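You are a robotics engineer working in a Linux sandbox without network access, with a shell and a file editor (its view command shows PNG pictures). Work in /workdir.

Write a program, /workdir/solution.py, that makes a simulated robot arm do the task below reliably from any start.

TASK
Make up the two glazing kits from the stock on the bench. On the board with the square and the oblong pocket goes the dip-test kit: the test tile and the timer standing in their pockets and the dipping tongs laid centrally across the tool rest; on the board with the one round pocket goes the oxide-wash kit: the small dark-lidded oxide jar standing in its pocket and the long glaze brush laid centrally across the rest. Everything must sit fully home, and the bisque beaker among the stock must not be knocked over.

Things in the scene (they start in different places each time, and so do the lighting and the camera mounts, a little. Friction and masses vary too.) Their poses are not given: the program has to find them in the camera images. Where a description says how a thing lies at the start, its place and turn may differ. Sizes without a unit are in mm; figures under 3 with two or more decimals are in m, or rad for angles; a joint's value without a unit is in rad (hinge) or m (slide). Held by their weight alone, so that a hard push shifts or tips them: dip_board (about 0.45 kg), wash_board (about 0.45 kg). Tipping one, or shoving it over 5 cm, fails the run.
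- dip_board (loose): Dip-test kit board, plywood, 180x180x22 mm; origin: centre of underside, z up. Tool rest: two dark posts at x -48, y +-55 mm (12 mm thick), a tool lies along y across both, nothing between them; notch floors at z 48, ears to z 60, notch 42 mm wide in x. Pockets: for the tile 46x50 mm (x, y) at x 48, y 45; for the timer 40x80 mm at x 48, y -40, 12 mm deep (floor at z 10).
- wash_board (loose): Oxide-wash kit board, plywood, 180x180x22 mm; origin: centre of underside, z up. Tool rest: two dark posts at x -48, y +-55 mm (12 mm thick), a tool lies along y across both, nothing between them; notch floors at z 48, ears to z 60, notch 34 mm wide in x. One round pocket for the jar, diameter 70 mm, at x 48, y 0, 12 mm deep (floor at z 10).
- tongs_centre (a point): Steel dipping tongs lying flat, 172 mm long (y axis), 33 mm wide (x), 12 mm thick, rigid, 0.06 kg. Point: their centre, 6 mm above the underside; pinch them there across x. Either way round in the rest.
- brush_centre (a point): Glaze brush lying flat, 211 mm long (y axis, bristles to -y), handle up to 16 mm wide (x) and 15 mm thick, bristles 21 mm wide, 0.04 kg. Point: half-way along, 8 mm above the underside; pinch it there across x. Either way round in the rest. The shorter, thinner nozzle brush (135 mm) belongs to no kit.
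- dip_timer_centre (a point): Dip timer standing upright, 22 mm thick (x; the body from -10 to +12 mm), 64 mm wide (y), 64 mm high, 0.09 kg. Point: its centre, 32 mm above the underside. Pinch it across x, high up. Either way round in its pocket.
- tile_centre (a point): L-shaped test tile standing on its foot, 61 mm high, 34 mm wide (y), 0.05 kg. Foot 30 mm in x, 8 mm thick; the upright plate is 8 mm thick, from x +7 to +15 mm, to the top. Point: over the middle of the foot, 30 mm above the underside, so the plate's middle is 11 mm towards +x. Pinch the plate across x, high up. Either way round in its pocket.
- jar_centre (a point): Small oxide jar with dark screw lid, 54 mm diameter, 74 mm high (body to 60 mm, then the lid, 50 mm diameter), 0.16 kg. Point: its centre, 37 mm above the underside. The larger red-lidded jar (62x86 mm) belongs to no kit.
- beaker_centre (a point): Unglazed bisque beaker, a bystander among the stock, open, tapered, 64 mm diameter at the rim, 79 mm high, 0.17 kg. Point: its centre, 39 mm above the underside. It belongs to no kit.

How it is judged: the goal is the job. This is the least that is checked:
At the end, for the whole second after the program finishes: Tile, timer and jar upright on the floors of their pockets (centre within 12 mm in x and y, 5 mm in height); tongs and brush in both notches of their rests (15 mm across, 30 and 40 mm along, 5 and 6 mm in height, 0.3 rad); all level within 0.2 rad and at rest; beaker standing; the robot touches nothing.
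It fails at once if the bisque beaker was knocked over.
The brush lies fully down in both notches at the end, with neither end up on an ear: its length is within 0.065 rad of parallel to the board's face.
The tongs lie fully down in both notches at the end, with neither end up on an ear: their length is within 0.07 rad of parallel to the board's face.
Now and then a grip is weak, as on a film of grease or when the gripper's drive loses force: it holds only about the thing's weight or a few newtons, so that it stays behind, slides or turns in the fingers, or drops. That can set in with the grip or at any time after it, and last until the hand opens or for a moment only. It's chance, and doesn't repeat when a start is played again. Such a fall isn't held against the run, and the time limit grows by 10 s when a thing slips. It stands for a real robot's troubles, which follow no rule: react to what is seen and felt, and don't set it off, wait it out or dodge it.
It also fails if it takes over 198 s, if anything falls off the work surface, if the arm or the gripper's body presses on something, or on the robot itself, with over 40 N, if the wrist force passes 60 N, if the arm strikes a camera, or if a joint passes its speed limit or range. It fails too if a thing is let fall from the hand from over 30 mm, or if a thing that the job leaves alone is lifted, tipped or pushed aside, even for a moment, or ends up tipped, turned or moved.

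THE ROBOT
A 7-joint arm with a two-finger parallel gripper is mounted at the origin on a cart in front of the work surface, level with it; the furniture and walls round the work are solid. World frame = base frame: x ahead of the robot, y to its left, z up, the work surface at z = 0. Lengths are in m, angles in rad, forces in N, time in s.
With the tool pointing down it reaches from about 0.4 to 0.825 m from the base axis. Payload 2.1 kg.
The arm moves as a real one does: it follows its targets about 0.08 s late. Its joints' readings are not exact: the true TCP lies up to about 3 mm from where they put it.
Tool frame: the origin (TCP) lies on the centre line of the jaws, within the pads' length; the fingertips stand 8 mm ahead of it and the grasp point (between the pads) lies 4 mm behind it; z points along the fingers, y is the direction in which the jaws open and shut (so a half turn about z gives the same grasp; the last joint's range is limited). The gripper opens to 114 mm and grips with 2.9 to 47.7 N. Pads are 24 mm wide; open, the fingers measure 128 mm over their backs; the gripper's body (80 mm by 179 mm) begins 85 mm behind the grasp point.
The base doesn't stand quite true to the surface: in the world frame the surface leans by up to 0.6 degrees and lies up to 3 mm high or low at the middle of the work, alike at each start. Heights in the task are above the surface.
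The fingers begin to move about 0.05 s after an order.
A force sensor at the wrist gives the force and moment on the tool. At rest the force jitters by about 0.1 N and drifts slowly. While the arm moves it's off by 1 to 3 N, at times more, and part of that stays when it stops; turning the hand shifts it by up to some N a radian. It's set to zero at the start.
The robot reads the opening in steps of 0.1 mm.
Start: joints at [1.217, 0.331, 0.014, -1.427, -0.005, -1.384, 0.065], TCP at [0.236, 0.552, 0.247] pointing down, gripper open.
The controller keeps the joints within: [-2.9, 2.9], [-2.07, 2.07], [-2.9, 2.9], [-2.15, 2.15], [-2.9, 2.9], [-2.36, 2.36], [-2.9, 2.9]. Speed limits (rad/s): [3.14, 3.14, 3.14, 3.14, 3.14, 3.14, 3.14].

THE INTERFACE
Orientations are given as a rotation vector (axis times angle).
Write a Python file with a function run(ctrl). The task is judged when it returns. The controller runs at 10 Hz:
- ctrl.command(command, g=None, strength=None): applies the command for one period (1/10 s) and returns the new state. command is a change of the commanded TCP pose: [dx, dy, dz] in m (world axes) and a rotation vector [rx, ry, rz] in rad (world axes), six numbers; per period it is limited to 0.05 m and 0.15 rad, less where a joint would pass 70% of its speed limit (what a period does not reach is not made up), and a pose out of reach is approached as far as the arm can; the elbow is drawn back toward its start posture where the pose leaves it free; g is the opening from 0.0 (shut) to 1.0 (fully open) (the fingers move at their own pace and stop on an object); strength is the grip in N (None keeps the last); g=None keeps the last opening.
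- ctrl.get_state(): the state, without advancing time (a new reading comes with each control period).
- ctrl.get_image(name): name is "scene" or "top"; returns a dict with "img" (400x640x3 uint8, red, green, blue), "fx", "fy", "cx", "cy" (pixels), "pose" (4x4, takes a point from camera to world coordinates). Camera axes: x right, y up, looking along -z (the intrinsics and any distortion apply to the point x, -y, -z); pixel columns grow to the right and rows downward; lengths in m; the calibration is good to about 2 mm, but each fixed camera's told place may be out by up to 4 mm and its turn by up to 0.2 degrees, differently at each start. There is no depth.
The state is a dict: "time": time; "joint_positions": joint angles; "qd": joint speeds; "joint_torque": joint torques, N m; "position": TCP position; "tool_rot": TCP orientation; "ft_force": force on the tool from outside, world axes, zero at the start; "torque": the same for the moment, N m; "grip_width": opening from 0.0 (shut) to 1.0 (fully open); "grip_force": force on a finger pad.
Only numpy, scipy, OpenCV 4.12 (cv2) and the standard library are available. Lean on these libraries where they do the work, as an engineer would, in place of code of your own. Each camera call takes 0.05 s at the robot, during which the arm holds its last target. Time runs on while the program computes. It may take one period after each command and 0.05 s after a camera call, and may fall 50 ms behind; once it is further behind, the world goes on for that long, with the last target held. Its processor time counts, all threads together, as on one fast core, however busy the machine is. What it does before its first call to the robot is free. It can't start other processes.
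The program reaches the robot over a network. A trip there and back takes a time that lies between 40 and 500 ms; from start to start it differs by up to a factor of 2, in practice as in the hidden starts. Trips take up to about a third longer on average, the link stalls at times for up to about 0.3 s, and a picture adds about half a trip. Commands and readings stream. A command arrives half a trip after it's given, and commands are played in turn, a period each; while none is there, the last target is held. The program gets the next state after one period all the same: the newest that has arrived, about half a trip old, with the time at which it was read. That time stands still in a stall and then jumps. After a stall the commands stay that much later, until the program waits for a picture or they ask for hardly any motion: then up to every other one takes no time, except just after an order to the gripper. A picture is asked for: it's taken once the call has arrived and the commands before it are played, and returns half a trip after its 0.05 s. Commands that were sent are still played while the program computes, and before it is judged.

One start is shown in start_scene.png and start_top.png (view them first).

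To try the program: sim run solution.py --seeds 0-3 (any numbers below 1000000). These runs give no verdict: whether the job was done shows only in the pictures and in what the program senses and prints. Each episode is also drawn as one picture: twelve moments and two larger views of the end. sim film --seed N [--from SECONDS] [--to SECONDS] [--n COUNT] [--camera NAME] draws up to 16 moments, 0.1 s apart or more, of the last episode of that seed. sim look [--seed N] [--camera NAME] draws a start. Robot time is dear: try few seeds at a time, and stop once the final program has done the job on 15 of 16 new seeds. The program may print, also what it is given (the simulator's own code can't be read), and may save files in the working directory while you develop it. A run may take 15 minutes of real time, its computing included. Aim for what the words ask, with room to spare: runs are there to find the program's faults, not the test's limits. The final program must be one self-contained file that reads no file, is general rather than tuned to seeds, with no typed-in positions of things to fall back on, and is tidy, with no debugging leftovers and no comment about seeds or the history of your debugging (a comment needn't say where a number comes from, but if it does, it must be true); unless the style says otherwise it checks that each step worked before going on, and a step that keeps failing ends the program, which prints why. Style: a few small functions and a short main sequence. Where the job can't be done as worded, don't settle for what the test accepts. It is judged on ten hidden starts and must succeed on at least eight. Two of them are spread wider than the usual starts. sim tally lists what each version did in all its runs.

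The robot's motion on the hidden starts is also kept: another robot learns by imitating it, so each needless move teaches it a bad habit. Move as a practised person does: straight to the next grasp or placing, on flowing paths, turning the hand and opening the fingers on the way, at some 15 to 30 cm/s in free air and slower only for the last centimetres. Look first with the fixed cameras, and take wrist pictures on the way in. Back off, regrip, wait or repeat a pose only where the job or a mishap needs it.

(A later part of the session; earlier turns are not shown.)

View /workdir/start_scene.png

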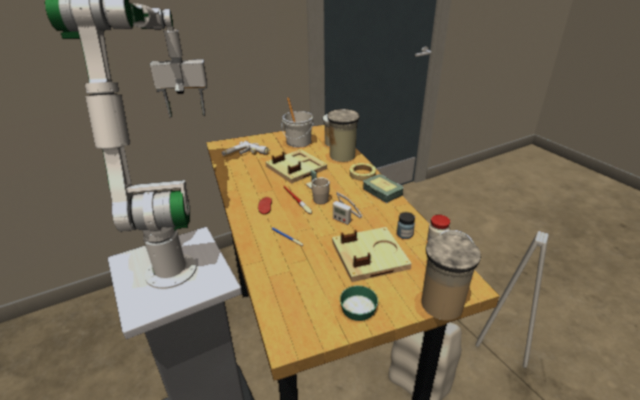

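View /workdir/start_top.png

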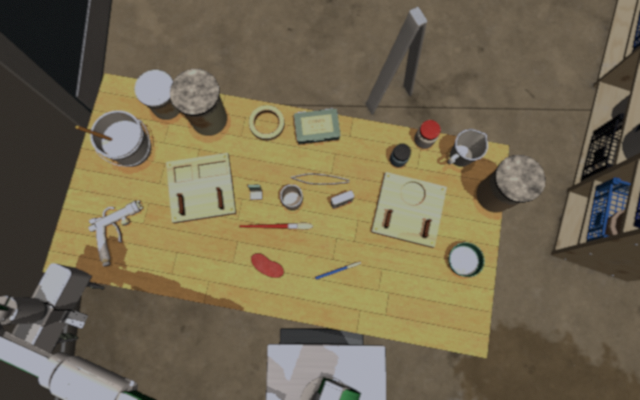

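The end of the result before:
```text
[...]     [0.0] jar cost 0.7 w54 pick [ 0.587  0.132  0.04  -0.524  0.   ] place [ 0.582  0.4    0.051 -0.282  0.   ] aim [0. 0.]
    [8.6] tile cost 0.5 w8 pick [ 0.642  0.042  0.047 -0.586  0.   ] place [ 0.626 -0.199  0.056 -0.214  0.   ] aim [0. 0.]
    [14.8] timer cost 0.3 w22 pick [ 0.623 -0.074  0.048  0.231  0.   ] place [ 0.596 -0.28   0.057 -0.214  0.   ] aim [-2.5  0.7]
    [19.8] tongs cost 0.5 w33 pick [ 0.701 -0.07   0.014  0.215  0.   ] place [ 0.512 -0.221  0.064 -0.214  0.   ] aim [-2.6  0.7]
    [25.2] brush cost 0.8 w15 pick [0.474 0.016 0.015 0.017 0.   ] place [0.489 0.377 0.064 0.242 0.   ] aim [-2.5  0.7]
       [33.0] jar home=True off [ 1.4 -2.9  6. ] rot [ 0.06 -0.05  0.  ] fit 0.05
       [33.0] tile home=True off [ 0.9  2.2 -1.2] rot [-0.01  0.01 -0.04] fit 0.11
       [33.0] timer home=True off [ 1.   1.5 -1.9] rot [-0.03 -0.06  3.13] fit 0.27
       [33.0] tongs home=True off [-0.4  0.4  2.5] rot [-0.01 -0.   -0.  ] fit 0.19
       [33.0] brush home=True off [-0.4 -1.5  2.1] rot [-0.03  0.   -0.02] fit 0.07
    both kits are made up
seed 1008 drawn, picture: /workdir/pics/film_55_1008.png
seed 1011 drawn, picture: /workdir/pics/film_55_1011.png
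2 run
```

```bash
cd /workdir; cat > dev/t9.py <<'E'
import sys,pickle;sys.path[:0]=['.','dev']
from solution import *
from rv import *
np.set_printoptions(precision=3,suppress=True)
V,W,H=load('023884',0);n='jar';rows=[]
def show(p):
    off=np.linalg.inv(home(n,W))@p;print(off[:3,3]*1e3,off[2,:3],[round(misfit([v],n,p,W),2) for v in V],[Patch(v,n,p,W).errors(p) for v in V]);rows.append(tiles(V,n,{**W,n:p}))
for b in BOARDS:print((fit(V,b,W[b],W)-W[b])[:3,3]*1e3)
show(W[n]);show(fit(V,n,W[n],W));show(fit(V,n,W[n],W,FREE));show(relocate(V,n,W))
cv2.imwrite('v.png',np.vstack(rows))
E
python dev/t9.py
```

View /workdir/v.png

```text
[-0.023 -0.066  0.   ]
[ 0.096 -0.053  0.   ]
[0. 0. 0.] [0. 0. 1.] [np.float64(0.09), np.float64(1.18)] [array([  9.843, 110.682]), array([94.155, 79.934])]
[ 3.3   -2.486  0.   ] [0. 0. 1.] [np.float64(0.04), np.float64(1.18)] [array([  4.744, 111.333]), array([95.019, 80.42 ])]
[ 4.126  0.41  -6.933] [0.024 0.054 0.998] [np.float64(0.01), np.float64(1.11)] [array([  1.408, 102.583]), array([91.094, 82.23 ])]
[  14.635 -516.059  -27.686] [-0.082  0.024  0.996] [np.float64(0.3), np.float64(0.31)] [array([23.276, 77.241]), array([ 34.763, 111.338])]
```

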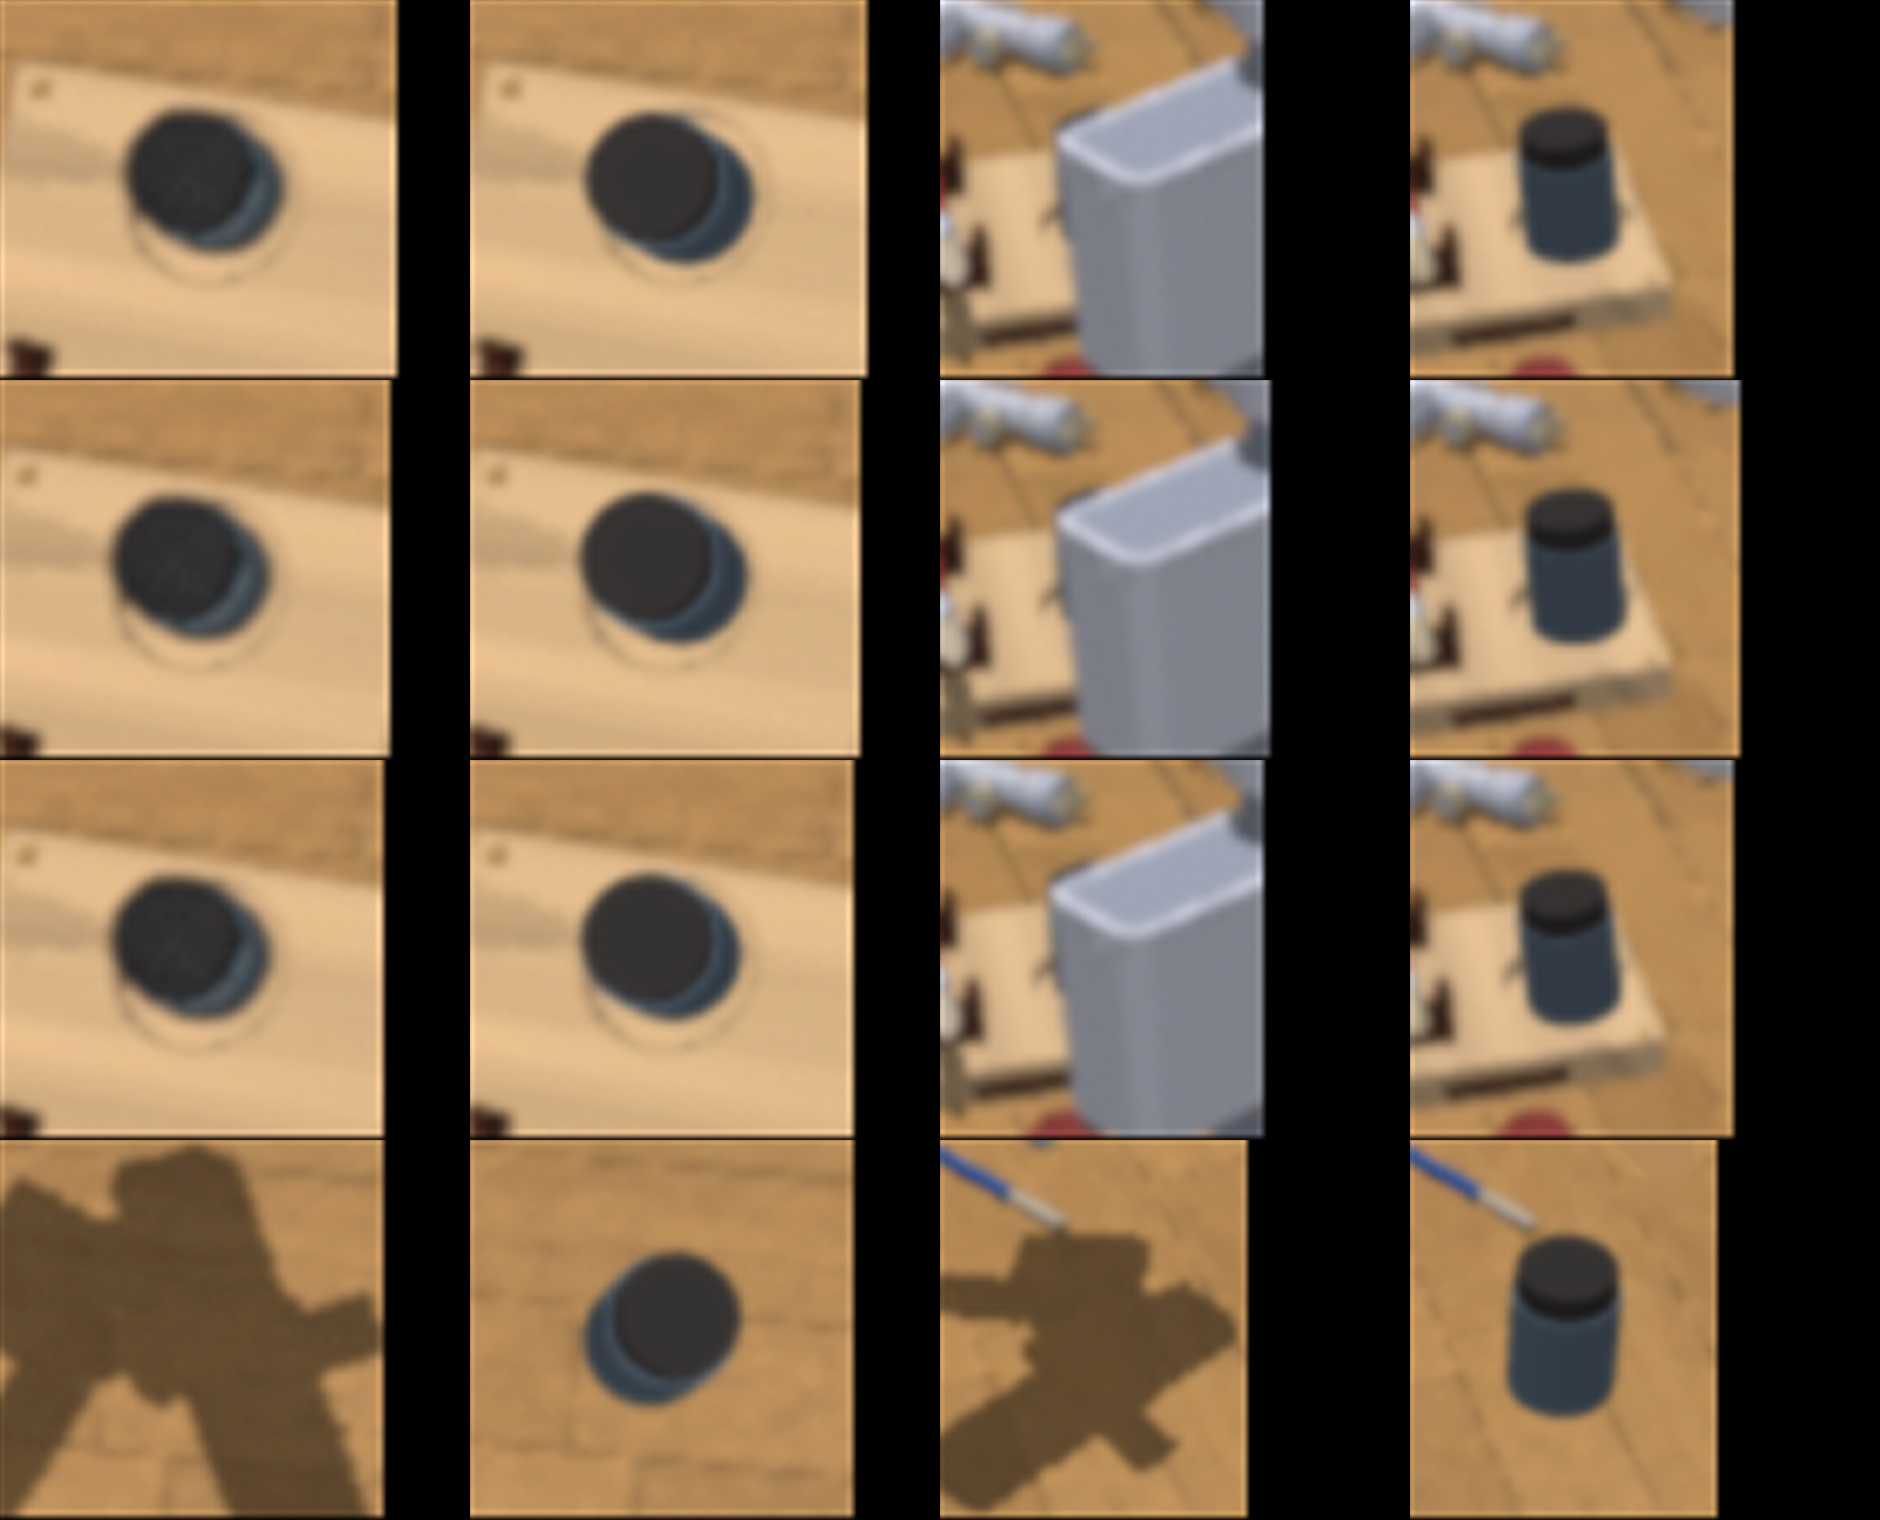

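```bash
cd /workdir; cat dev/ed.py; grep "jar home=True" dev/runs.txt | tail -40 | awk -F'off' '{print $2}'
cat > dev/t10.py <<'E'
import sys,pickle;sys.path[:0]=['.','dev']
from solution import *
import solution as S
np.set_printoptions(precision=2,suppress=True,linewidth=170)
D=dict(enumerate(pickle.load(open('dev/set.pkl','rb'))))|pickle.load(open('dev/set2.pkl','rb'));del D[76]
class C:
    def __init__(s,d):s.d=d
    def get_image(s,n):return s.d[n]
def chroma(im,k,floor=.4):
    o=unshadowed(im);o[...,1:]/=(im[...,:1]+1).clip(floor,1);o[...,0]*=k;return o
F=[unshadowed,lambda i:unshadowed(i)*np.float32((.5,1,1)),lambda i:chroma(i,1),lambda i:chroma(i,.5),lambda i:chroma(i,.25),lambda i:chroma(i,0)]
def one(s):
    cv2.setNumThreads(1);c=C(D[s]);V=[View(c,'top'),View(c,'scene')];view=V[0];name=BOARDS[0]
    B=[p[:2,3] for p in locate_boards(V).values()] if s!=1012 else [(.413,.409),(.527,-.132)]
    corner, window = view.window(grid(*AREA.T, [0]), 0);bench=bench_outline(view.image[window]);out=[]
    P=[]
    for pose in trial_poses(name,UPRIGHT[0]):
        patch = Patch(view, name, pose, {}, margin=3);labels, palette = patch.draw(pose);P.append((pose,patch,np.float32(patch.telling(labels)),soften(palette[:, :3].take(labels, axis=0))))
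    for f in F:
        area=f(view.image)[window];size = [fft.next_fast_len(n, True) for n in area.shape[:2]]
        spectrum = fft.rfft2(np.dstack([area, (area ** 2).sum(2)]).transpose(2, 0, 1), size);sc=[-1,-1,-1]
        for pose,patch,near,m in P:
            match=likeness(spectrum,size,f(m),near)[:area.shape[0] - near.shape[0], :area.shape[1] - near.shape[1]].copy()
            for _ in range(6):
                _, score, _, at = cv2.minMaxLoc(match);cv2.circle(match, at, 12, -9, -1)
                pixel = view.project(pose[:3, 3]) - patch.corner + at
                if cv2.pointPolygonTest(bench, tuple(pixel), True) > -5:
                    d=np.linalg.norm(view.point_at(corner + pixel, pose[2, 3])[:2]-B,axis=1);k=d.argmin() if d.min()<.012 else 2
                    if k<2 or d.min()>.04:sc[k]=max(sc[k],score)
        out.append((min(sc[:2]),sc[2]))
    return out
from multiprocessing import Pool
R=np.array(Pool(4).map(one,list(D)));K=np.array(list(D))
for j in range(len(F)):
    m=R[:,j,0]-R[:,j,1];i=m.argsort()[:8];print(j,np.median(R[:,j],0),m[i],K[i])
E
python dev/t10.py
```

```text
def edit(*pairs,f='/workdir/solution.py'):
    s=open(f).read()
    for a,b in zip(pairs[::2],pairs[1::2]):
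        if isinstance(a,tuple):
            i=s.index(a[0]);j=s.index(a[1],i) if a[1] else len(s);s=s[:i]+b+s[j:]
        else:
            assert s.count(a)==1,(s.count(a),a);s=s.replace(a,b)
    open(f,'w').write(s)
 [-0.6 -0.  -1.3] rot [-0.03 -0.    0.  ] fit 0.06
 [-0.8 -0.2 -1.2] rot [-0.04  0.    0.  ] fit 0.06
 [-0.   0.2 -0.2] rot [-0.  0. -0.] fit 0.12
 [ 0.7 -0.3 -0.3] rot [-0.03  0.02 -0.  ] fit 0.07
 [ 0.6  0.1 -1.5] rot [-0.01 -0.06  0.  ] fit 0.04
 [ 1.4 -1.   0.2] rot [ 0.04 -0.04 -0.  ] fit 0.05
 [-4.2  0.3 -1.1] rot [-0.03 -0.02  0.  ] fit 0.05
 [4.4 2.5 3.9] rot [ 0.07 -0.03  0.  ] fit 0.05
 [ 0.9 -2.3  0.4] rot [ 0.03 -0.04  0.  ] fit 0.07
 [ 2.4  0.9 -0.9] rot [-0.01 -0.05  0.  ] fit 0.06
 [ 0.1 -1.6  2. ] rot [0.04 0.03 0.  ] fit 0.07
 [-0.1 -1.6  2.2] rot [0.04 0.03 0.  ] fit 0.07
 [ 2.1  1.7 -1.6] rot [ 0.05 -0.08 -0.  ] fit 0.06
 [ 2.3  1.8 -1.7] rot [ 0.05 -0.08 -0.  ] fit 0.07
 [-4.1  1.  -2.1] rot [-0.03 -0.    0.  ] fit 0.06
 [-4.3  1.  -1.8] rot [-0.03  0.    0.  ] fit 0.06
 [-4.2  1.1 -1.8] rot [-0.03 -0.    0.  ] fit 0.06
 [-4.2  1.  -1.8] rot [-0.03  0.    0.  ] fit 0.06
 [ 0.2 -1.2  4.8] rot [ 0.08 -0.02 -0.  ] fit 0.03
 [ 0.2 -1.3  5.2] rot [ 0.08 -0.02 -0.  ] fit 0.03
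 [ 0.8 -0.6  2.6] rot [ 0.07 -0.02 -0.  ] fit 0.47
 [ 0.9 -0.5  2. ] rot [ 0.07 -0.02 -0.  ] fit 0.42
 [ 2.   0.3 -1.6] rot [-0.04  0.   -0.  ] fit 0.06
 [-3.7  1.   1.8] rot [ 0.06 -0.03 -0.  ] fit 0.06
 [-3.7  1.   2. ] rot [ 0.06 -0.04  0.  ] fit 0.06
 [-3.7  1.   2. ] rot [ 0.06 -0.04 -0.  ] fit 0.06
 [-3.9  0.9  2.1] rot [ 0.06 -0.04 -0.  ] fit 0.06
 [ 0.6  1.9 -2.5] rot [ 0.08 -0.04 -0.  ] fit 0.08
 [-3.2 -1.1  4.1] rot [ 0.07  0.01 -1.05] fit 0.06
 [-3.5 -1.3  5. ] rot [ 0.07  0.01 -1.05] fit 0.06
 [-0.8  4.6  1.5] rot [ 0.   -0.01 -0.  ] fit 0.05
 [ 0.5 -1.6  4.8] rot [ 0.08 -0.02 -0.  ] fit 0.08
 [-0.8  1.2 -1.5] rot [-0.01  0.03  0.  ] fit 0.07
 [-0.9  1.1 -1.4] rot [-0.01  0.03  0.  ] fit 0.07
 [-0.9  1.2 -1.5] rot [-0.01  0.03  0.  ] fit 0.07
 [-0.8  1.2 -1.5] rot [-0.01  0.04  0.  ] fit 0.07
 [ 1.3 -0.4  0.9] rot [-0.03 -0.07  1.57] fit 0.07
 [ 1.  -0.6  1.6] rot [-0.03 -0.07  1.57] fit 0.06
 [ 2.8 -2.2  4.5] rot [ 0.06 -0.03  0.24] fit 0.04
 [ 1.4 -2.9  6. ] rot [ 0.06 -0.05  0.  ] fit 0.05
0 [0.86 0.04] [-0.98  0.23  0.28  0.32  0.32  0.34  0.35  0.37] [1012   23   67  106   87   22   90   86]
1 [1.07 0.13] [0.   0.31 0.41 0.51 0.52 0.53 0.58 0.61] [  67   22 1007   59   87   51   90  126]
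2 [0.86 0.03] [0.   0.29 0.31 0.36 0.38 0.39 0.41 0.43] [1012   23   67   22   87  106   86   90]
3 [1.05 0.1 ] [0.34 0.42 0.47 0.53 0.61 0.61 0.63 0.64] [  22 1007   67   51   90   79  126   87]
4 [1.14 0.15] [0.33 0.39 0.51 0.54 0.64 0.64 0.65 0.67] [  22 1007   51   67   64 1011   62  126]
5 [1.19 0.18] [0.33 0.38 0.5  0.56 0.63 0.64 0.65 0.67] [  22 1007   51   67 1011   64   62   71]
```

```bash
cd /workdir; cat > dev/mock2.py <<'E'
import sys,pickle,time,io,contextlib,importlib;sys.path[:0]=['.','dev']
S=importlib.import_module(sys.argv[1]);globals().update({k:v for k,v in vars(S).items() if k[0]!='_'})
src=open('dev/mock.py').read();exec(src[src.index('class C'):src.index('def one')])
D=dict(enumerate(pickle.load(open('dev/set.pkl','rb'))))|pickle.load(open('dev/set2.pkl','rb'));del D[76];T=S.transfer
def cover(V,W,c):
    F=frame(c.p,c.r.as_rotvec());o=[]
    for v in V:
        m=np.zeros((400,640),'u1');hull=lambda P:cv2.convexHull(np.int32(v.project(P)))
        for P in (BODY,hand_points(c.g*JAWS)[:48],np.vstack([ring(42,-185),ring(42,-380)])*MM):cv2.fillConvexPoly(m,hull(apply(F,P)),1)
        o.append(max(m[cv2.fillConvexPoly(m*0,hull(apply(W[n],SHAPES[n].points)),1)>0].mean() for n in HOMES))
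    return o
def one(k):
    c=C(D[k]);h=[];last=[0]
    def tr(arm,plan,*a):c.w=plan.width;T(arm,plan,*a);last[0]=c.t
    S.transfer=tr;S.review=lambda V,W,_:h.append(cover(V,W,c));o=io.StringIO()
    with contextlib.redirect_stdout(o):S.run(c)
    if o.getvalue()!='both kits are made up\n':print(k,o.getvalue());return
    return k,c.t,c.t-last[0],*h[-1],np.arctan2(c.p[1],c.p[0]),c.big
from multiprocessing import Pool
np.set_printoptions(precision=2,suppress=True)
R=np.array([r for r in Pool(4).map(one,list(D)) if r]);print(np.percentile(R[:,1:],[0,10,50,90,100],axis=0));print((R[:,3:5]>.15).sum(0),(R[:,3:5]>.5).sum(0));print(R[R[:,3:5].max(1)>.15])
E
PYTHONPATH=dev python - <<'E'
from ed import edit
edit(
'''    places = np.array([world[name][:3, 3] for name in (*BOARDS, *HOMES)])
    gaps = [cdist(view.project(places), view.project(bones.reshape(-1, 3))).min(1) for view in views]
    return (1 - gaps[0] / 65).clip(0).sum() + (1 - gaps[1] / 40).clip(0).sum()
''',
'''    bones, gripper = bones.reshape(-1, 3), apply(hand_frames(hand)[0], BODY)
    places = np.array([world[name][:3, 3] for name in (*BOARDS, *HOMES)])
    berths = (views[0], bones, 65), (views[1], bones, 40), (views[0], gripper, 25), (views[1], gripper, 40)  # pixels
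    return sum((1 - cdist(view.project(places), view.project(points)).min(1) / berth).clip(0).sum()
               for view, points, berth in berths)
''',
'''class Patch:''','''def relit(image):
    """Give shaded parts their colour back and make less of brightness, for a pale thing half in shadow."""
    light = (image[..., :1] + 1).clip(0.4, 1)
    return np.dstack([unshadowed(image)[..., 0] / 2, image[..., 1:] / light])


class Patch:''',
'''    image, bench = unshadowed(view.image - view.backdrop), bench''','''    tone = relit if name in BOARDS else unshadowed
    image, bench = tone(view.image - view.backdrop), bench''',
'size, unshadowed(soften(','size, tone(soften(')
E
python dev/mock2.py v13; python dev/mock2.py solution
```

```text
[[26.9   1.5   0.    0.   -0.7   0.54]
 [27.9   1.6   0.    0.   -0.6   0.54]
 [29.55  2.1   0.    0.    0.8   0.54]
 [31.57  3.1   0.    0.64  1.    0.73]
 [35.    3.5   0.02  1.    1.1   0.73]]
[ 0 19] [ 0 16]
[[   8.     30.6     1.6     0.      0.99   -0.7     0.73]
 [  12.     29.      1.6     0.      0.93   -0.6     0.55]
 [  27.     30.7     1.8     0.01    0.86   -0.7     0.54]
 [  28.     29.8     1.6     0.      0.69   -0.7     0.54]
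 [  39.     27.1     1.8     0.      1.     -0.6     0.59]
 [  60.     29.1     1.6     0.      0.19   -0.7     0.54]
 [  61.     30.      1.6     0.      0.94   -0.7     0.54]
 [  67.     26.9     1.7     0.02    0.92   -0.7     0.54]
 [  79.     29.7     1.8     0.      0.94   -0.7     0.54]
 [  81.     28.4     2.1     0.      1.     -0.6     0.54]
 [  95.     29.4     1.9     0.      0.44   -0.7     0.67]
 [ 101.     30.3     1.6     0.      0.66   -0.7     0.54]
 [ 113.     27.9     1.6     0.      1.     -0.7     0.54]
 [ 114.     28.7     1.6     0.      1.     -0.6     0.54]
 [ 115.     29.2     1.6     0.      0.61   -0.7     0.54]
 [ 118.     28.8     2.      0.      1.     -0.6     0.73]
 [1008.     28.1     1.6     0.      0.98   -0.7     0.73]
 [1009.     29.3     1.7     0.      0.9    -0.7     0.54]
 [1010.     31.1     2.      0.      0.22   -0.7     0.73]]
[[27.    1.5   0.    0.    0.6   0.54]
 [28.14  1.7   0.    0.    0.7   0.54]
 [29.9   2.3   0.    0.    0.9   0.54]
 [31.96  3.4   0.    0.    1.1   0.73]
 [35.    3.6   0.    0.    1.2   0.73]]
[0 0] [0 0]
[]
```

```bash
cd /workdir; diff dev/v13.py solution.py; cp solution.py dev/v14a.py
PYTHONPATH=dev python - <<'E'
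from ed import edit
edit(('    def errors(self, pose):','def fit('),
'''    def errors(self, pose):
        """The differences drawing to picture, drawing to bare drawing (without the thing), and bare to picture."""
        labels, palette = self.draw(pose)
        near, empty = self.telling(labels), np.where(self.before > 0, self.before, self.behind)
        drawn, seen, bare = (image[near] + (1, 0, 0) for image in
                             (self.picture(labels, palette), self.seen, self.picture(empty, palette)))
        return difference(drawn, seen), difference(drawn, bare), difference(bare, seen)


def difference(drawn, other):
    """The squared difference of two lists of colours, mostly forgiving a change of light."""
    light = ((other * drawn).sum(1) / (drawn ** 2).sum(1)).clip(0.55, 1.4)
    error = other - drawn * (1 + 0.7 * (light[:, None] - 1))
    return (error ** 2).sum() - EVEN * (error.sum(0) ** 2).sum() / (len(drawn) + 1)


def misfit(views, name, pose, world):
    """0 where the drawing is perfect, 1 where nothing or only a shadow is there. A hidden view hardly counts."""
    error, contrast, change = np.transpose([Patch(view, name, pose, world).errors(pose) for view in views]) + 0.01
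    return np.average((error / np.minimum(contrast, 4 * change)).clip(0, 1.2), weights=contrast / (contrast + 1))


''')
E
cat > dev/t11.py <<'E'
import sys,pickle,glob,os;sys.path[:0]=['.','dev']
import numpy as np,cv2,v13,solution
np.set_printoptions(precision=3,suppress=True)
class C:
    def __init__(s,L):s.L=L;s.i=0
    def get_image(s,n):return next(d for m,_,d in s.L['img'][s.i:] if m==n)
def one(f):
    cv2.setNumThreads(1);L=pickle.load(open(f,'rb'));R=[];N=0
    for S in (v13,solution):
        c=C(L);V=[S.View(c,'top'),S.View(c,'scene')];W0=S.survey(V);r=[]
        for e in L['ev']:
            if e[0]!='review':continue
            c.i=e[1];W=S.without(W0);W.update({n:e[3][n] for n in S.HOMES})
            try:S.review(V,W,e[2]);r.append({n:(bool(S.is_home(n,W)),W[n][:3,3],round(float(S.misfit(V,n,W[n],W)),2)) for n in e[2]})
            except S.Mishap as m:r.append(str(m))
        R.append(r)
    for k,(a,b) in enumerate(zip(*R)):
        N+=1
        if isinstance(a,str) or isinstance(b,str):print(f,k,a if isinstance(a,str) else 'ok',b if isinstance(b,str) else 'ok');continue
        for n in a:
            if a[n][0]!=b[n][0] or np.linalg.norm(a[n][1]-b[n][1])>.002 or abs(a[n][2]-b[n][2])>.03:print(f,k,n,a[n],b[n])
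    return N
from multiprocessing import Pool
print(sum(Pool(4).map(one,glob.glob('logs/*.pkl'))),'looks')
E
python dev/t11.py; python - <<'E'
import sys;sys.path[:0]=['.','dev']
from rv import *
V,W,H=load('023884',1);print('shadow',misfit(V,'jar',W['jar'],W),[Patch(v,'jar',W['jar'],W).errors(W['jar']) for v in V])
E
```

```text
264a265,270
> def relit(image):
>     """Give shaded parts their colour back and make less of brightness, for a pale thing half in shadow."""
>     light = (image[..., :1] + 1).clip(0.4, 1)
>     return np.dstack([unshadowed(image)[..., 0] / 2, image[..., 1:] / light])
> 
> 
389c395,396
<     image, bench = unshadowed(view.image - view.backdrop), bench_outline(view.image[window])
---
>     tone = relit if name in BOARDS else unshadowed
>     image, bench = tone(view.image - view.backdrop), bench_outline(view.image[window])
401c408
<             match = likeness(spectrum, size, unshadowed(soften(palette[:, :3].take(labels, axis=0))), near)
---
>             match = likeness(spectrum, size, tone(soften(palette[:, :3].take(labels, axis=0))), near)
902a910
>     bones, gripper = bones.reshape(-1, 3), apply(hand_frames(hand)[0], BODY)
904,905c912,914
<     gaps = [cdist(view.project(places), view.project(bones.reshape(-1, 3))).min(1) for view in views]
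<     return (1 - gaps[0] / 65).clip(0).sum() + (1 - gaps[1] / 40).clip(0).sum()
---
>     berths = (views[0], bones, 65), (views[1], bones, 40), (views[0], gripper, 25), (views[1], gripper, 40)  # pixels
>     return sum((1 - cdist(view.project(places), view.project(points)).min(1) / berth).clip(0).sum()
>                for view, points, berth in berths)
logs/682827.pkl 0 tile (True, array([0.612, 0.427, 0.047]), 0.3) (True, array([0.612, 0.428, 0.044]), 0.32)
logs/741849.pkl 1 cannot see the tongs cannot see the tongs
logs/023884.pkl 0 jar (False, array([ 0.348, -0.185,  0.024]), 0.31) (True, array([0.458, 0.32 , 0.044]), 0.56)
logs/023884.pkl 1 jar (False, array([ 0.346, -0.184,  0.024]), 0.3) (False, array([0.459, 0.321, 0.039]), 0.53)
logs/023884.pkl 2 jar (False, array([ 0.345, -0.187,  0.027]), 0.3) (False, array([0.459, 0.321, 0.039]), 0.54)
logs/023884.pkl 3 jar (False, array([0.454, 0.315, 0.064]), 0.08) (True, array([0.456, 0.317, 0.056]), 0.04)
63 looks
shadow 1.2 [(np.float64(23.300001307762702), np.float64(79.39083975250568), np.float64(3.5085212781749124)), (np.float64(34.924740964187734), np.float64(112.23390252003597), np.float64(4.3958969836845245))]
```

```bash
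cd /workdir; PYTHONPATH=dev python - <<'E'
from ed import edit
edit('    return settle(views, name, pose, world)\n','    return pose if is_home(name, {**world, name: pose}) else settle(views, name, pose, world)\n',
'0 where the drawing is perfect, 1 where nothing or only a shadow is there. A hidden view hardly counts.',
'0 for a perfect drawing, 1 where nothing or only a shadow is there. A blocked view hardly counts.')
E
python dev/t11.py; python dev/mock2.py solution
cat > dev/t12.py <<'E'
import sys,pickle;sys.path[:0]=['.','dev']
import numpy as np,cv2,v13,solution
D=dict(enumerate(pickle.load(open('dev/set.pkl','rb'))))|pickle.load(open('dev/set2.pkl','rb'))
class C:
    def __init__(s,d):s.d=d
    def get_image(s,n):return s.d[n]
def one(k):
    cv2.setNumThreads(1);R=[]
    for S in (v13,solution):
        c=C(D[k]);V=[S.View(c,'top'),S.View(c,'scene')]
        try:R.append(S.survey(V))
        except S.Failure as e:print(k,S.__name__,e)
    if len(R)<2:return 0,0
    d={n:np.linalg.norm((R[0][n]-R[1][n])[:3,3])*1e3 for n in R[0]}
    if max(d.values())>2:print(k,d)
    return max(d.values()),max(S.misfit(V[:1],n,R[1][n],R[1]) for n in S.HOMES)
from multiprocessing import Pool
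print(np.percentile(Pool(4).map(one,list(D)),[50,90,100],axis=0).round(2))
E
python dev/t12.py; awk 'length>120' solution.py; python -m pyflakes solution.py 2>&1 | head -3
```

```text
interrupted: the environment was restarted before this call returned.
```

Call bash:
```json
{"restart": true}
```

```bash
cd /workdir; cp solution.py dev/v14.py; md5sum dev/v13.py; cp dev/v13.py solution.py; diff solution.py dev/v14.py; timeout 20 python -m py_compile dev/v14.py; awk 'length>120' dev/v14.py; pgrep -af 'dev/|sim run'; nproc; ls -l --time-style=full-iso pics/film_53_* pics/film_55_* | cut -c25-
```

```text
b05f9dca32bf82a4ac7792ce3aa708ac  dev/v13.py
264a265,270
> def relit(image):
>     """Give shaded parts their colour back and make less of brightness, for a pale thing half in shadow."""
>     light = (image[..., :1] + 1).clip(0.4, 1)
>     return np.dstack([unshadowed(image)[..., 0] / 2, image[..., 1:] / light])
> 
> 
327c333
<         """How far the drawing is from the picture, and how far from a drawing without the thing."""
---
>         """The differences drawing to picture, drawing to bare drawing (without the thing), and bare to picture."""
330,334c336,345
<         drawn, *others = (image[near] + (1, 0, 0) for image in
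<                           (self.picture(labels, palette), self.seen, self.picture(empty, palette)))
<         light = ((others * drawn).sum(2) / (drawn ** 2).sum(1)).clip(0.55, 1.4)
<         error = others - drawn * (1 + 0.7 * (light[..., None] - 1))
<         return (error ** 2).sum((1, 2)) - EVEN * (error.sum(1) ** 2).sum(1) / (len(drawn) + 1)
---
>         drawn, seen, bare = (image[near] + (1, 0, 0) for image in
>                              (self.picture(labels, palette), self.seen, self.picture(empty, palette)))
>         return difference(drawn, seen), difference(drawn, bare), difference(bare, seen)
> 
> 
> def difference(drawn, other):
>     """The squared difference of two lists of colours, mostly forgiving a change of light."""
>     light = ((other * drawn).sum(1) / (drawn ** 2).sum(1)).clip(0.55, 1.4)
>     error = other - drawn * (1 + 0.7 * (light[:, None] - 1))
>     return (error ** 2).sum() - EVEN * (error.sum(0) ** 2).sum() / (len(drawn) + 1)
338,340c349,351
<     """0 where the drawing is perfect, 1 where nothing is there. A view in which the thing is hidden hardly counts."""
<     error, contrast = np.transpose([Patch(view, name, pose, world).errors(pose) for view in views]) + 0.01
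<     return np.average((error / contrast).clip(0, 1.2), weights=contrast / (contrast + 1))
---
>     """0 for a perfect drawing, 1 where nothing or only a shadow is there. A blocked view hardly counts."""
>     error, contrast, change = np.transpose([Patch(view, name, pose, world).errors(pose) for view in views]) + 0.01
>     return np.average((error / np.minimum(contrast, 4 * change)).clip(0, 1.2), weights=contrast / (contrast + 1))
389c400,401
<     image, bench = unshadowed(view.image - view.backdrop), bench_outline(view.image[window])
---
>     tone = relit if name in BOARDS else unshadowed
>     image, bench = tone(view.image - view.backdrop), bench_outline(view.image[window])
401c413
<             match = likeness(spectrum, size, unshadowed(soften(palette[:, :3].take(labels, axis=0))), near)
---
>             match = likeness(spectrum, size, tone(soften(palette[:, :3].take(labels, axis=0))), near)
536c548
<     return settle(views, name, pose, world)
---
>     return pose if is_home(name, {**world, name: pose}) else settle(views, name, pose, world)
902a915
>     bones, gripper = bones.reshape(-1, 3), apply(hand_frames(hand)[0], BODY)
904,905c917,919
<     gaps = [cdist(view.project(places), view.project(bones.reshape(-1, 3))).min(1) for view in views]
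<     return (1 - gaps[0] / 65).clip(0).sum() + (1 - gaps[1] / 40).clip(0).sum()
---
>     berths = (views[0], bones, 65), (views[1], bones, 40), (views[0], gripper, 25), (views[1], gripper, 40)  # pixels
>     return sum((1 - cdist(view.project(places), view.project(points)).min(1) / berth).clip(0).sum()
>                for view, points, berth in berths)
7099 bash /dev/fd/3
7109 bash /dev/fd/3
7110 bash /dev/fd/3
4
  983430 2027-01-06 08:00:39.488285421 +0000 pics/film_53_1008.png
 1016680 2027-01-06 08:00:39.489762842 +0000 pics/film_53_1009.png
 1032005 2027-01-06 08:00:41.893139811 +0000 pics/film_53_1010.png
 1053443 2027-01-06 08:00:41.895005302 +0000 pics/film_53_1011.png
 1047557 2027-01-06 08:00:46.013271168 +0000 pics/film_53_1013.png
 1063227 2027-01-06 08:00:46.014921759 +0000 pics/film_53_1014.png
  978623 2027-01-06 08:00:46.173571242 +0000 pics/film_53_1015.png
  977799 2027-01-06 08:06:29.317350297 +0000 pics/film_55_1008.png
 1053849 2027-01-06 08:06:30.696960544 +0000 pics/film_55_1011.png
```

```bash
cd /workdir; time timeout 200 sim run dev/v14.py --seeds 1008,1012,2000,2001 | tee dev/final3.txt; timeout 20 python dev/ends.py dev/final3.txt 2>/dev/null
```

View /workdir/v.png

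```text
seed 1008: ran (45.84 s, 3.13 s of it while the program computed)
  peaks (forces smoothed over 0.04 s; joint_speed as a share of its limit): {'wrist_N': 3.18, 'joint_speed': 0.47}
  printed:
    tongs: it slipped out of the fingers
    both kits are made up
seed 1012: ran (48.25 s, 6.31 s of it while the program computed)
  peaks (forces smoothed over 0.04 s; joint_speed as a share of its limit): {'wrist_N': 9.58, 'joint_speed': 0.61}
  printed:
    cannot see the tongs
    cannot see the tongs
    cannot see the tongs
    stopped: cannot make out how things lie
seed 2000: ran (40.59 s, 2.0 s of it while the program computed)
  peaks (forces smoothed over 0.04 s; joint_speed as a share of its limit): {'wrist_N': 2.89, 'joint_speed': 0.47}
  printed:
    both kits are made up
seed 2001: ran (37.49 s, 2.35 s of it while the program computed)
  peaks (forces smoothed over 0.04 s; joint_speed as a share of its limit): {'wrist_N': 4.41, 'joint_speed': 0.3}
  printed:
    both kits are made up
seed 1008 drawn, picture: /workdir/pics/film_59_1008.png
seed 1012 drawn, picture: /workdir/pics/film_59_1012.png
seed 2000 drawn, picture: /workdir/pics/film_59_2000.png
seed 2001 drawn, picture: /workdir/pics/film_59_2001.png
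4 run

real	1m11.928s
user	0m0.026s
sys	0m0.004s
```

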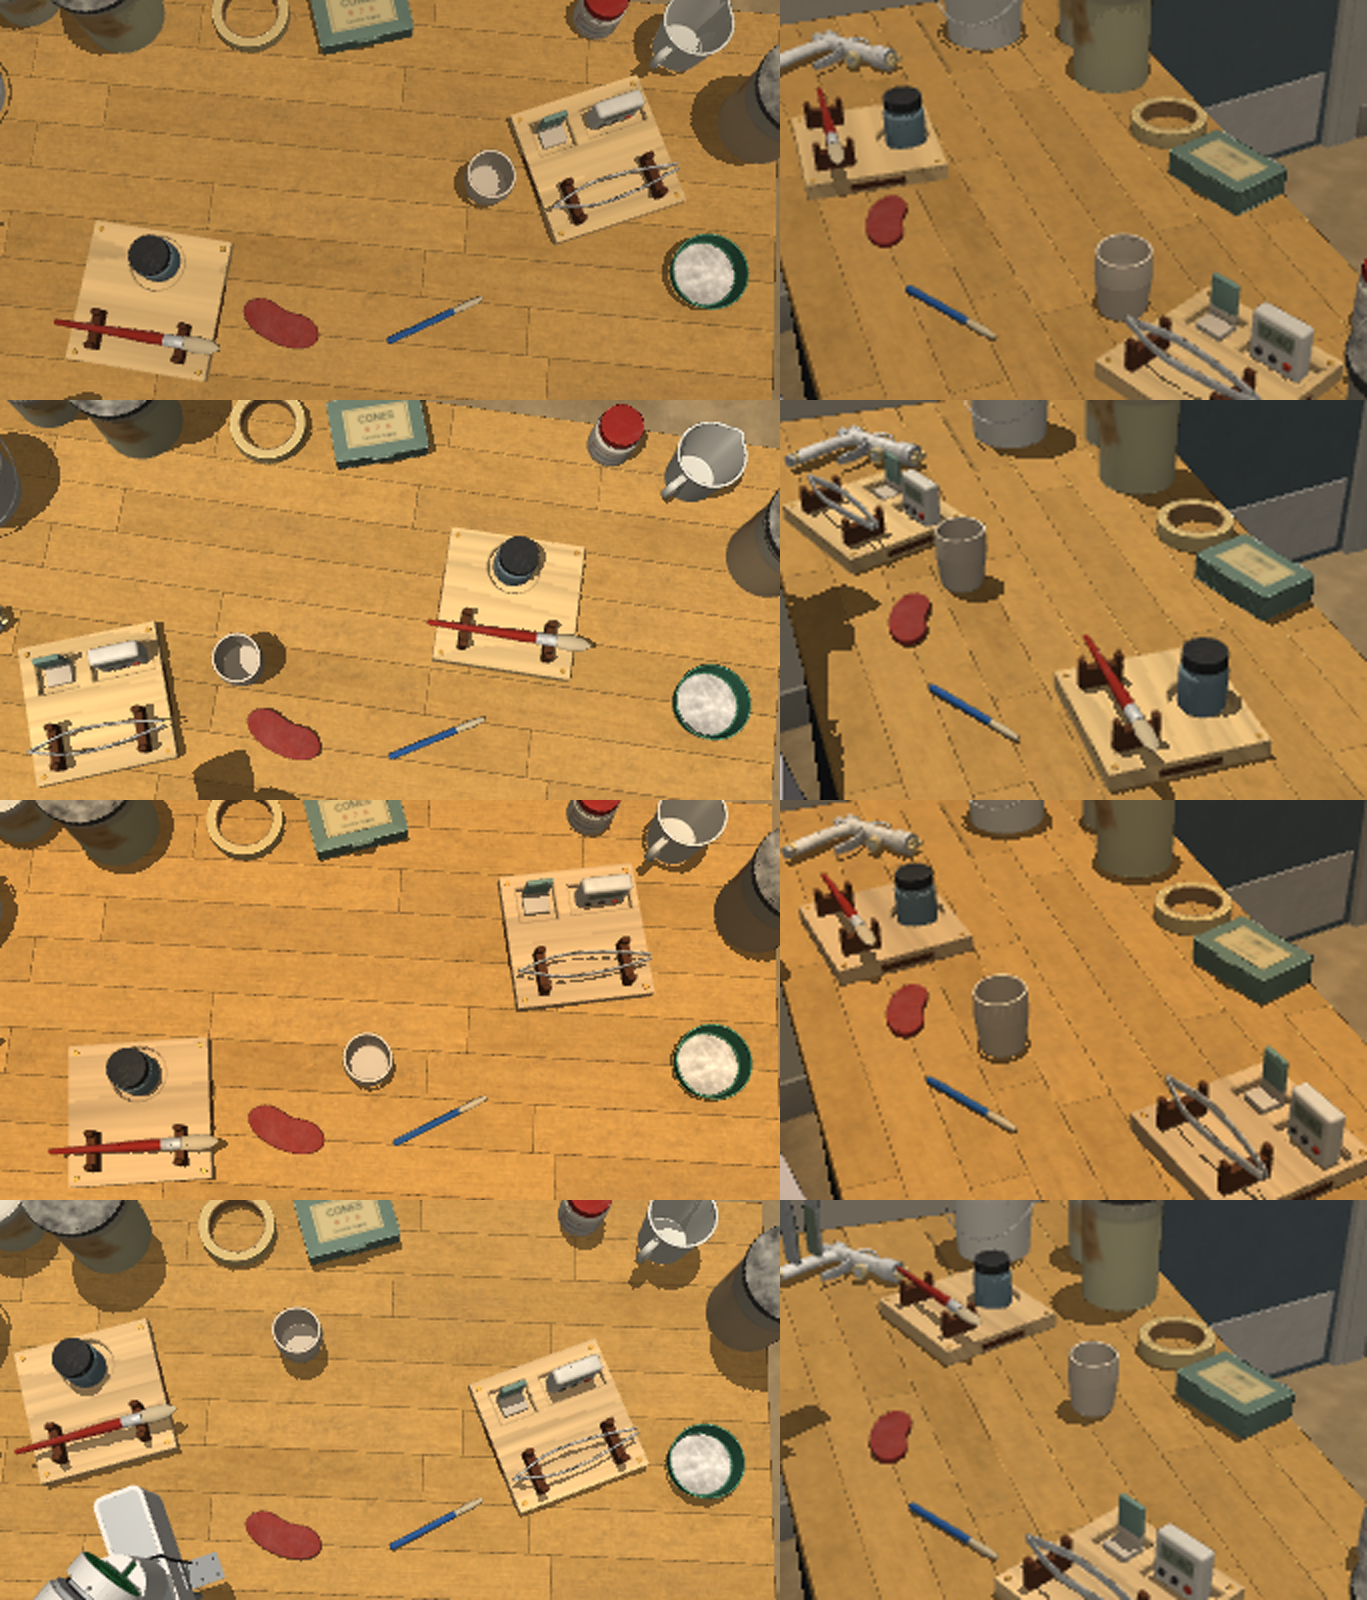

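```bash
cd /workdir; timeout 360 sim run dev/v14.py --seeds 2002-2015 > dev/final4.txt; grep -v drawn dev/final4.txt | sed 's/peaks (.*)://'; timeout 20 python - <<'E'
import cv2,re,numpy as np
r=[]
for f in re.findall(r'picture: (\S+)',open('dev/final4.txt').read()):
    im=cv2.imread(f);r.append(np.hstack([cv2.resize(im[810:1010,110:500],(585,300),interpolation=2),cv2.resize(im[825:985,790:1010],(412,300),interpolation=2)]))
r+=[r[0]*0]*(14-len(r));cv2.imwrite('dev/ends.png',np.vstack([np.hstack(r[i:i+2]) for i in range(0,14,2)]))
E
```

View /workdir/dev/ends.png

```text
seed 2002: ran (38.31 s, 2.14 s of it while the program computed)
   {'wrist_N': 3.61, 'joint_speed': 0.3}
  printed:
    both kits are made up
seed 2003: ran (35.43 s, 2.19 s of it while the program computed)
   {'wrist_N': 4.46, 'joint_speed': 0.49}
  printed:
    both kits are made up
seed 2004: ran (36.95 s, 2.49 s of it while the program computed)
   {'wrist_N': 3.05, 'joint_speed': 0.25}
  printed:
    both kits are made up
seed 2005: ran (36.61 s, 2.19 s of it while the program computed)
   {'wrist_N': 7.29, 'joint_speed': 0.26}
  printed:
    both kits are made up
seed 2006: ran (37.93 s, 2.3 s of it while the program computed)
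   {'wrist_N': 2.39, 'joint_speed': 0.39}
  printed:
    both kits are made up
seed 2007: ran (44.06 s, 3.4 s of it while the program computed)
   {'wrist_N': 13.96, 'joint_speed': 0.41}
  printed:
    timer: it slipped out of the fingers
    both kits are made up
seed 2008: ran (45.36 s, 3.12 s of it while the program computed)
   {'wrist_N': 4.95, 'joint_speed': 0.32}
  printed:
    jar: it slipped out of the fingers
    both kits are made up
seed 2009: ran (35.28 s, 2.2 s of it while the program computed)
   {'wrist_N': 2.45, 'joint_speed': 0.27}
  printed:
    both kits are made up
seed 2010: ran (50.29 s, 3.41 s of it while the program computed)
   {'wrist_N': 2.75, 'joint_speed': 0.26}
  printed:
    jar: it slipped out of the fingers
    both kits are made up
seed 2011: ran (48.63 s, 3.7 s of it while the program computed)
   {'wrist_N': 3.45, 'joint_speed': 0.26}
  printed:
    timer: it slipped out of the fingers
    both kits are made up
seed 2012: ran (38.18 s, 2.39 s of it while the program computed)
   {'wrist_N': 3.89, 'joint_speed': 0.41}
  printed:
    both kits are made up
seed 2013: ran (37.99 s, 2.48 s of it while the program computed)
   {'wrist_N': 20.08, 'joint_speed': 0.44}
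  printed:
    both kits are made up
Traceback (most recent call last):
  File "<stdin>", line 5, in <module>
IndexError: list index out of range
```

```text
The path /workdir/dev/ends.png does not exist. Please provide a valid path.
```

```bash
cd /workdir; timeout 130 sim run dev/v14.py --seeds 2014-2015 | tee dev/final5.txt; ls pics | grep '_20[01]'; timeout 15 sim tally | tail -3
```

```text
seed 2014: ran (46.49 s, 3.62 s of it while the program computed)
  peaks (forces smoothed over 0.04 s; joint_speed as a share of its limit): {'wrist_N': 2.91, 'joint_speed': 0.45}
  printed:
    timer: it slipped out of the fingers
    both kits are made up
seed 2015: ran (44.08 s, 3.39 s of it while the program computed)
  peaks (forces smoothed over 0.04 s; joint_speed as a share of its limit): {'wrist_N': 7.4, 'joint_speed': 0.25}
  printed:
    tongs: it slipped out of the fingers
    both kits are made up
seed 2014 drawn, picture: /workdir/pics/film_75_2014.png
seed 2015 drawn, picture: /workdir/pics/film_75_2015.png
2 run
film_59_2000.png
film_59_2001.png
film_75_2014.png
film_75_2015.png
version 13, solution.py as it stands: 16 runs, on seeds 1000-1015; peak wrist force 28 N, highest fall 1 mm
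version 14, dev/try.py: 2 runs, on seeds 1008,1011; peak wrist force 4 N, highest fall 0 mm
version 15, dev/v14.py: 20 runs, on seeds 1008,1012,2000-2015; peak wrist force 20 N, highest fall 0 mm
```

```bash
cd /workdir; timeout 70 sh -c 'cat dev/final4.txt dev/final5.txt | sed -n "s/^seed \([0-9]*\): ran (\([0-9]*\).*/\1 \2/p" | while read s t; do sim film --seed $s --from $((t-1)) --to $t --n 1 --camera top; done' > dev/films.txt 2>&1; cat dev/films.txt; timeout 15 python - <<'E'
import cv2,re,numpy as np
r=[cv2.resize(cv2.imread(f)[125:335,110:500],(585,315),interpolation=2) for f in re.findall(r'picture: (\S+)',open('dev/films.txt').read())]
r+=[cv2.resize(cv2.imread(f'pics/film_75_{s}.png')[800:1010,110:500],(585,315),interpolation=2) for s in (2014,2015) if len(r)<14]
r+=[r[0]*0]*(-len(r)%3);cv2.imwrite('dev/ends.png',np.vstack([np.hstack(r[i:i+3]) for i in range(0,len(r),3)]))
E
```

View /workdir/dev/ends.png

```text
picture: /workdir/pics/part_6_2002.png
picture: /workdir/pics/part_7_2003.png
picture: /workdir/pics/part_8_2004.png
picture: /workdir/pics/part_9_2005.png
picture: /workdir/pics/part_10_2006.png
picture: /workdir/pics/part_11_2007.png
picture: /workdir/pics/part_12_2008.png
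picture: /workdir/pics/part_13_2009.png
picture: /workdir/pics/part_14_2010.png
picture: /workdir/pics/part_15_2011.png
picture: /workdir/pics/part_16_2012.png
picture: /workdir/pics/part_17_2013.png
picture: /workdir/pics/part_18_2014.png
picture: /workdir/pics/part_19_2015.png
```

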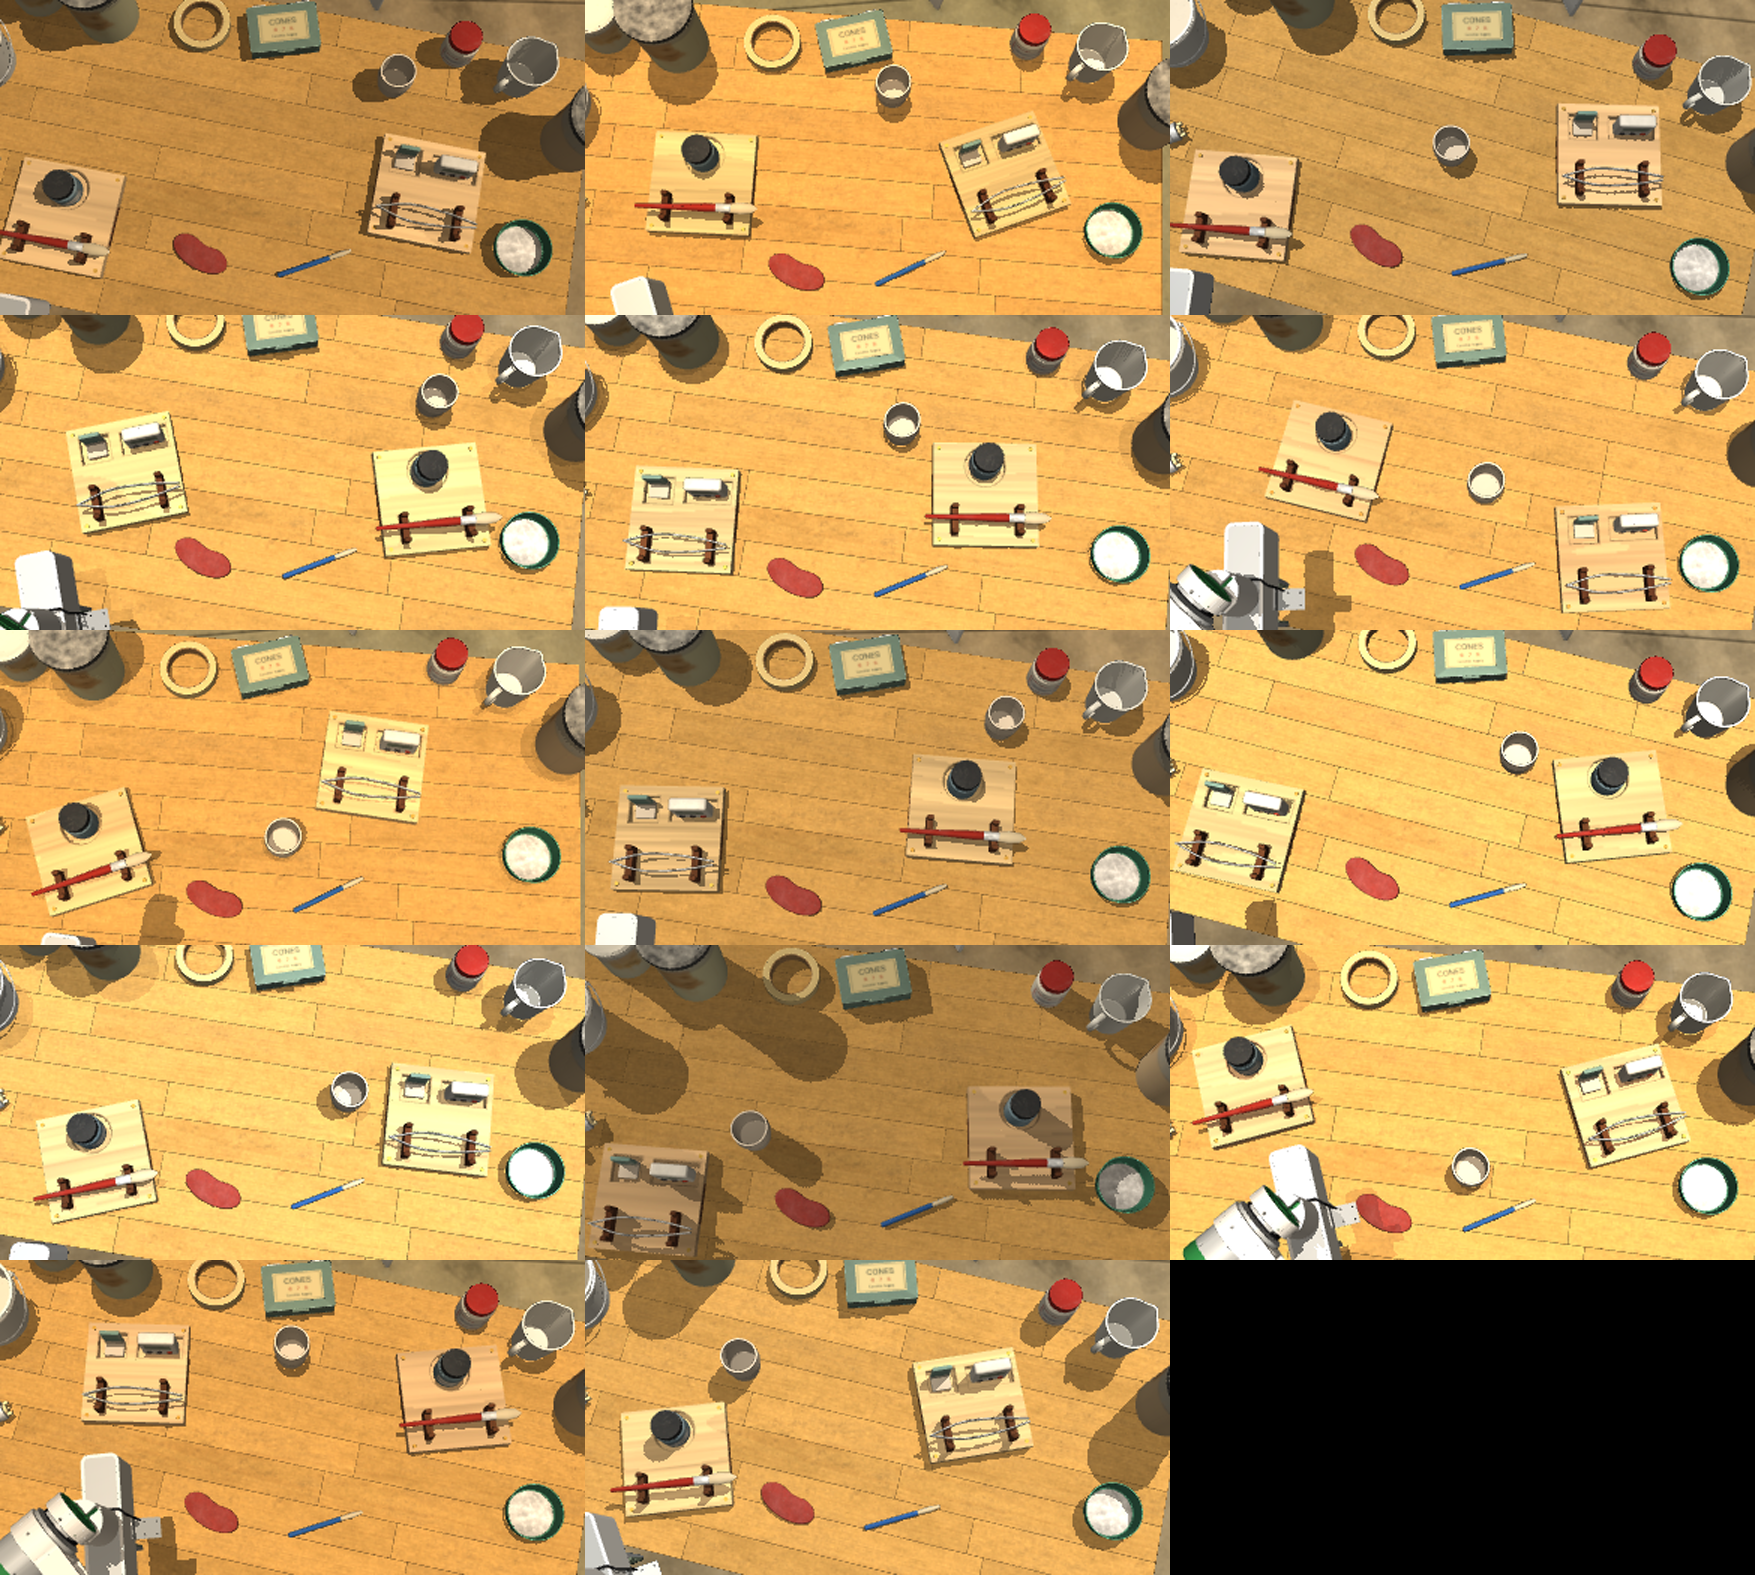

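```bash
cd /workdir; cp dev/v14.py solution.py; rm -f v.png v2.png; cmp solution.py dev/v14.py && timeout 20 python -m py_compile solution.py && echo ok; grep -niE 'seed|debug|pickle|open\(|print\(' solution.py; wc -l solution.py; timeout 15 sim tally | tail -1
```

```text
ok
945:            print(f"{plan.name}: {mishap}")
960:            print(mishap)
972:        print("both kits are made up")
974:        print(f"stopped: {reason}")
974 solution.py
version 15, dev/v14.py as it stands: 20 runs, on seeds 1008,1012,2000-2015; peak wrist force 20 N, highest fall 0 mm
```

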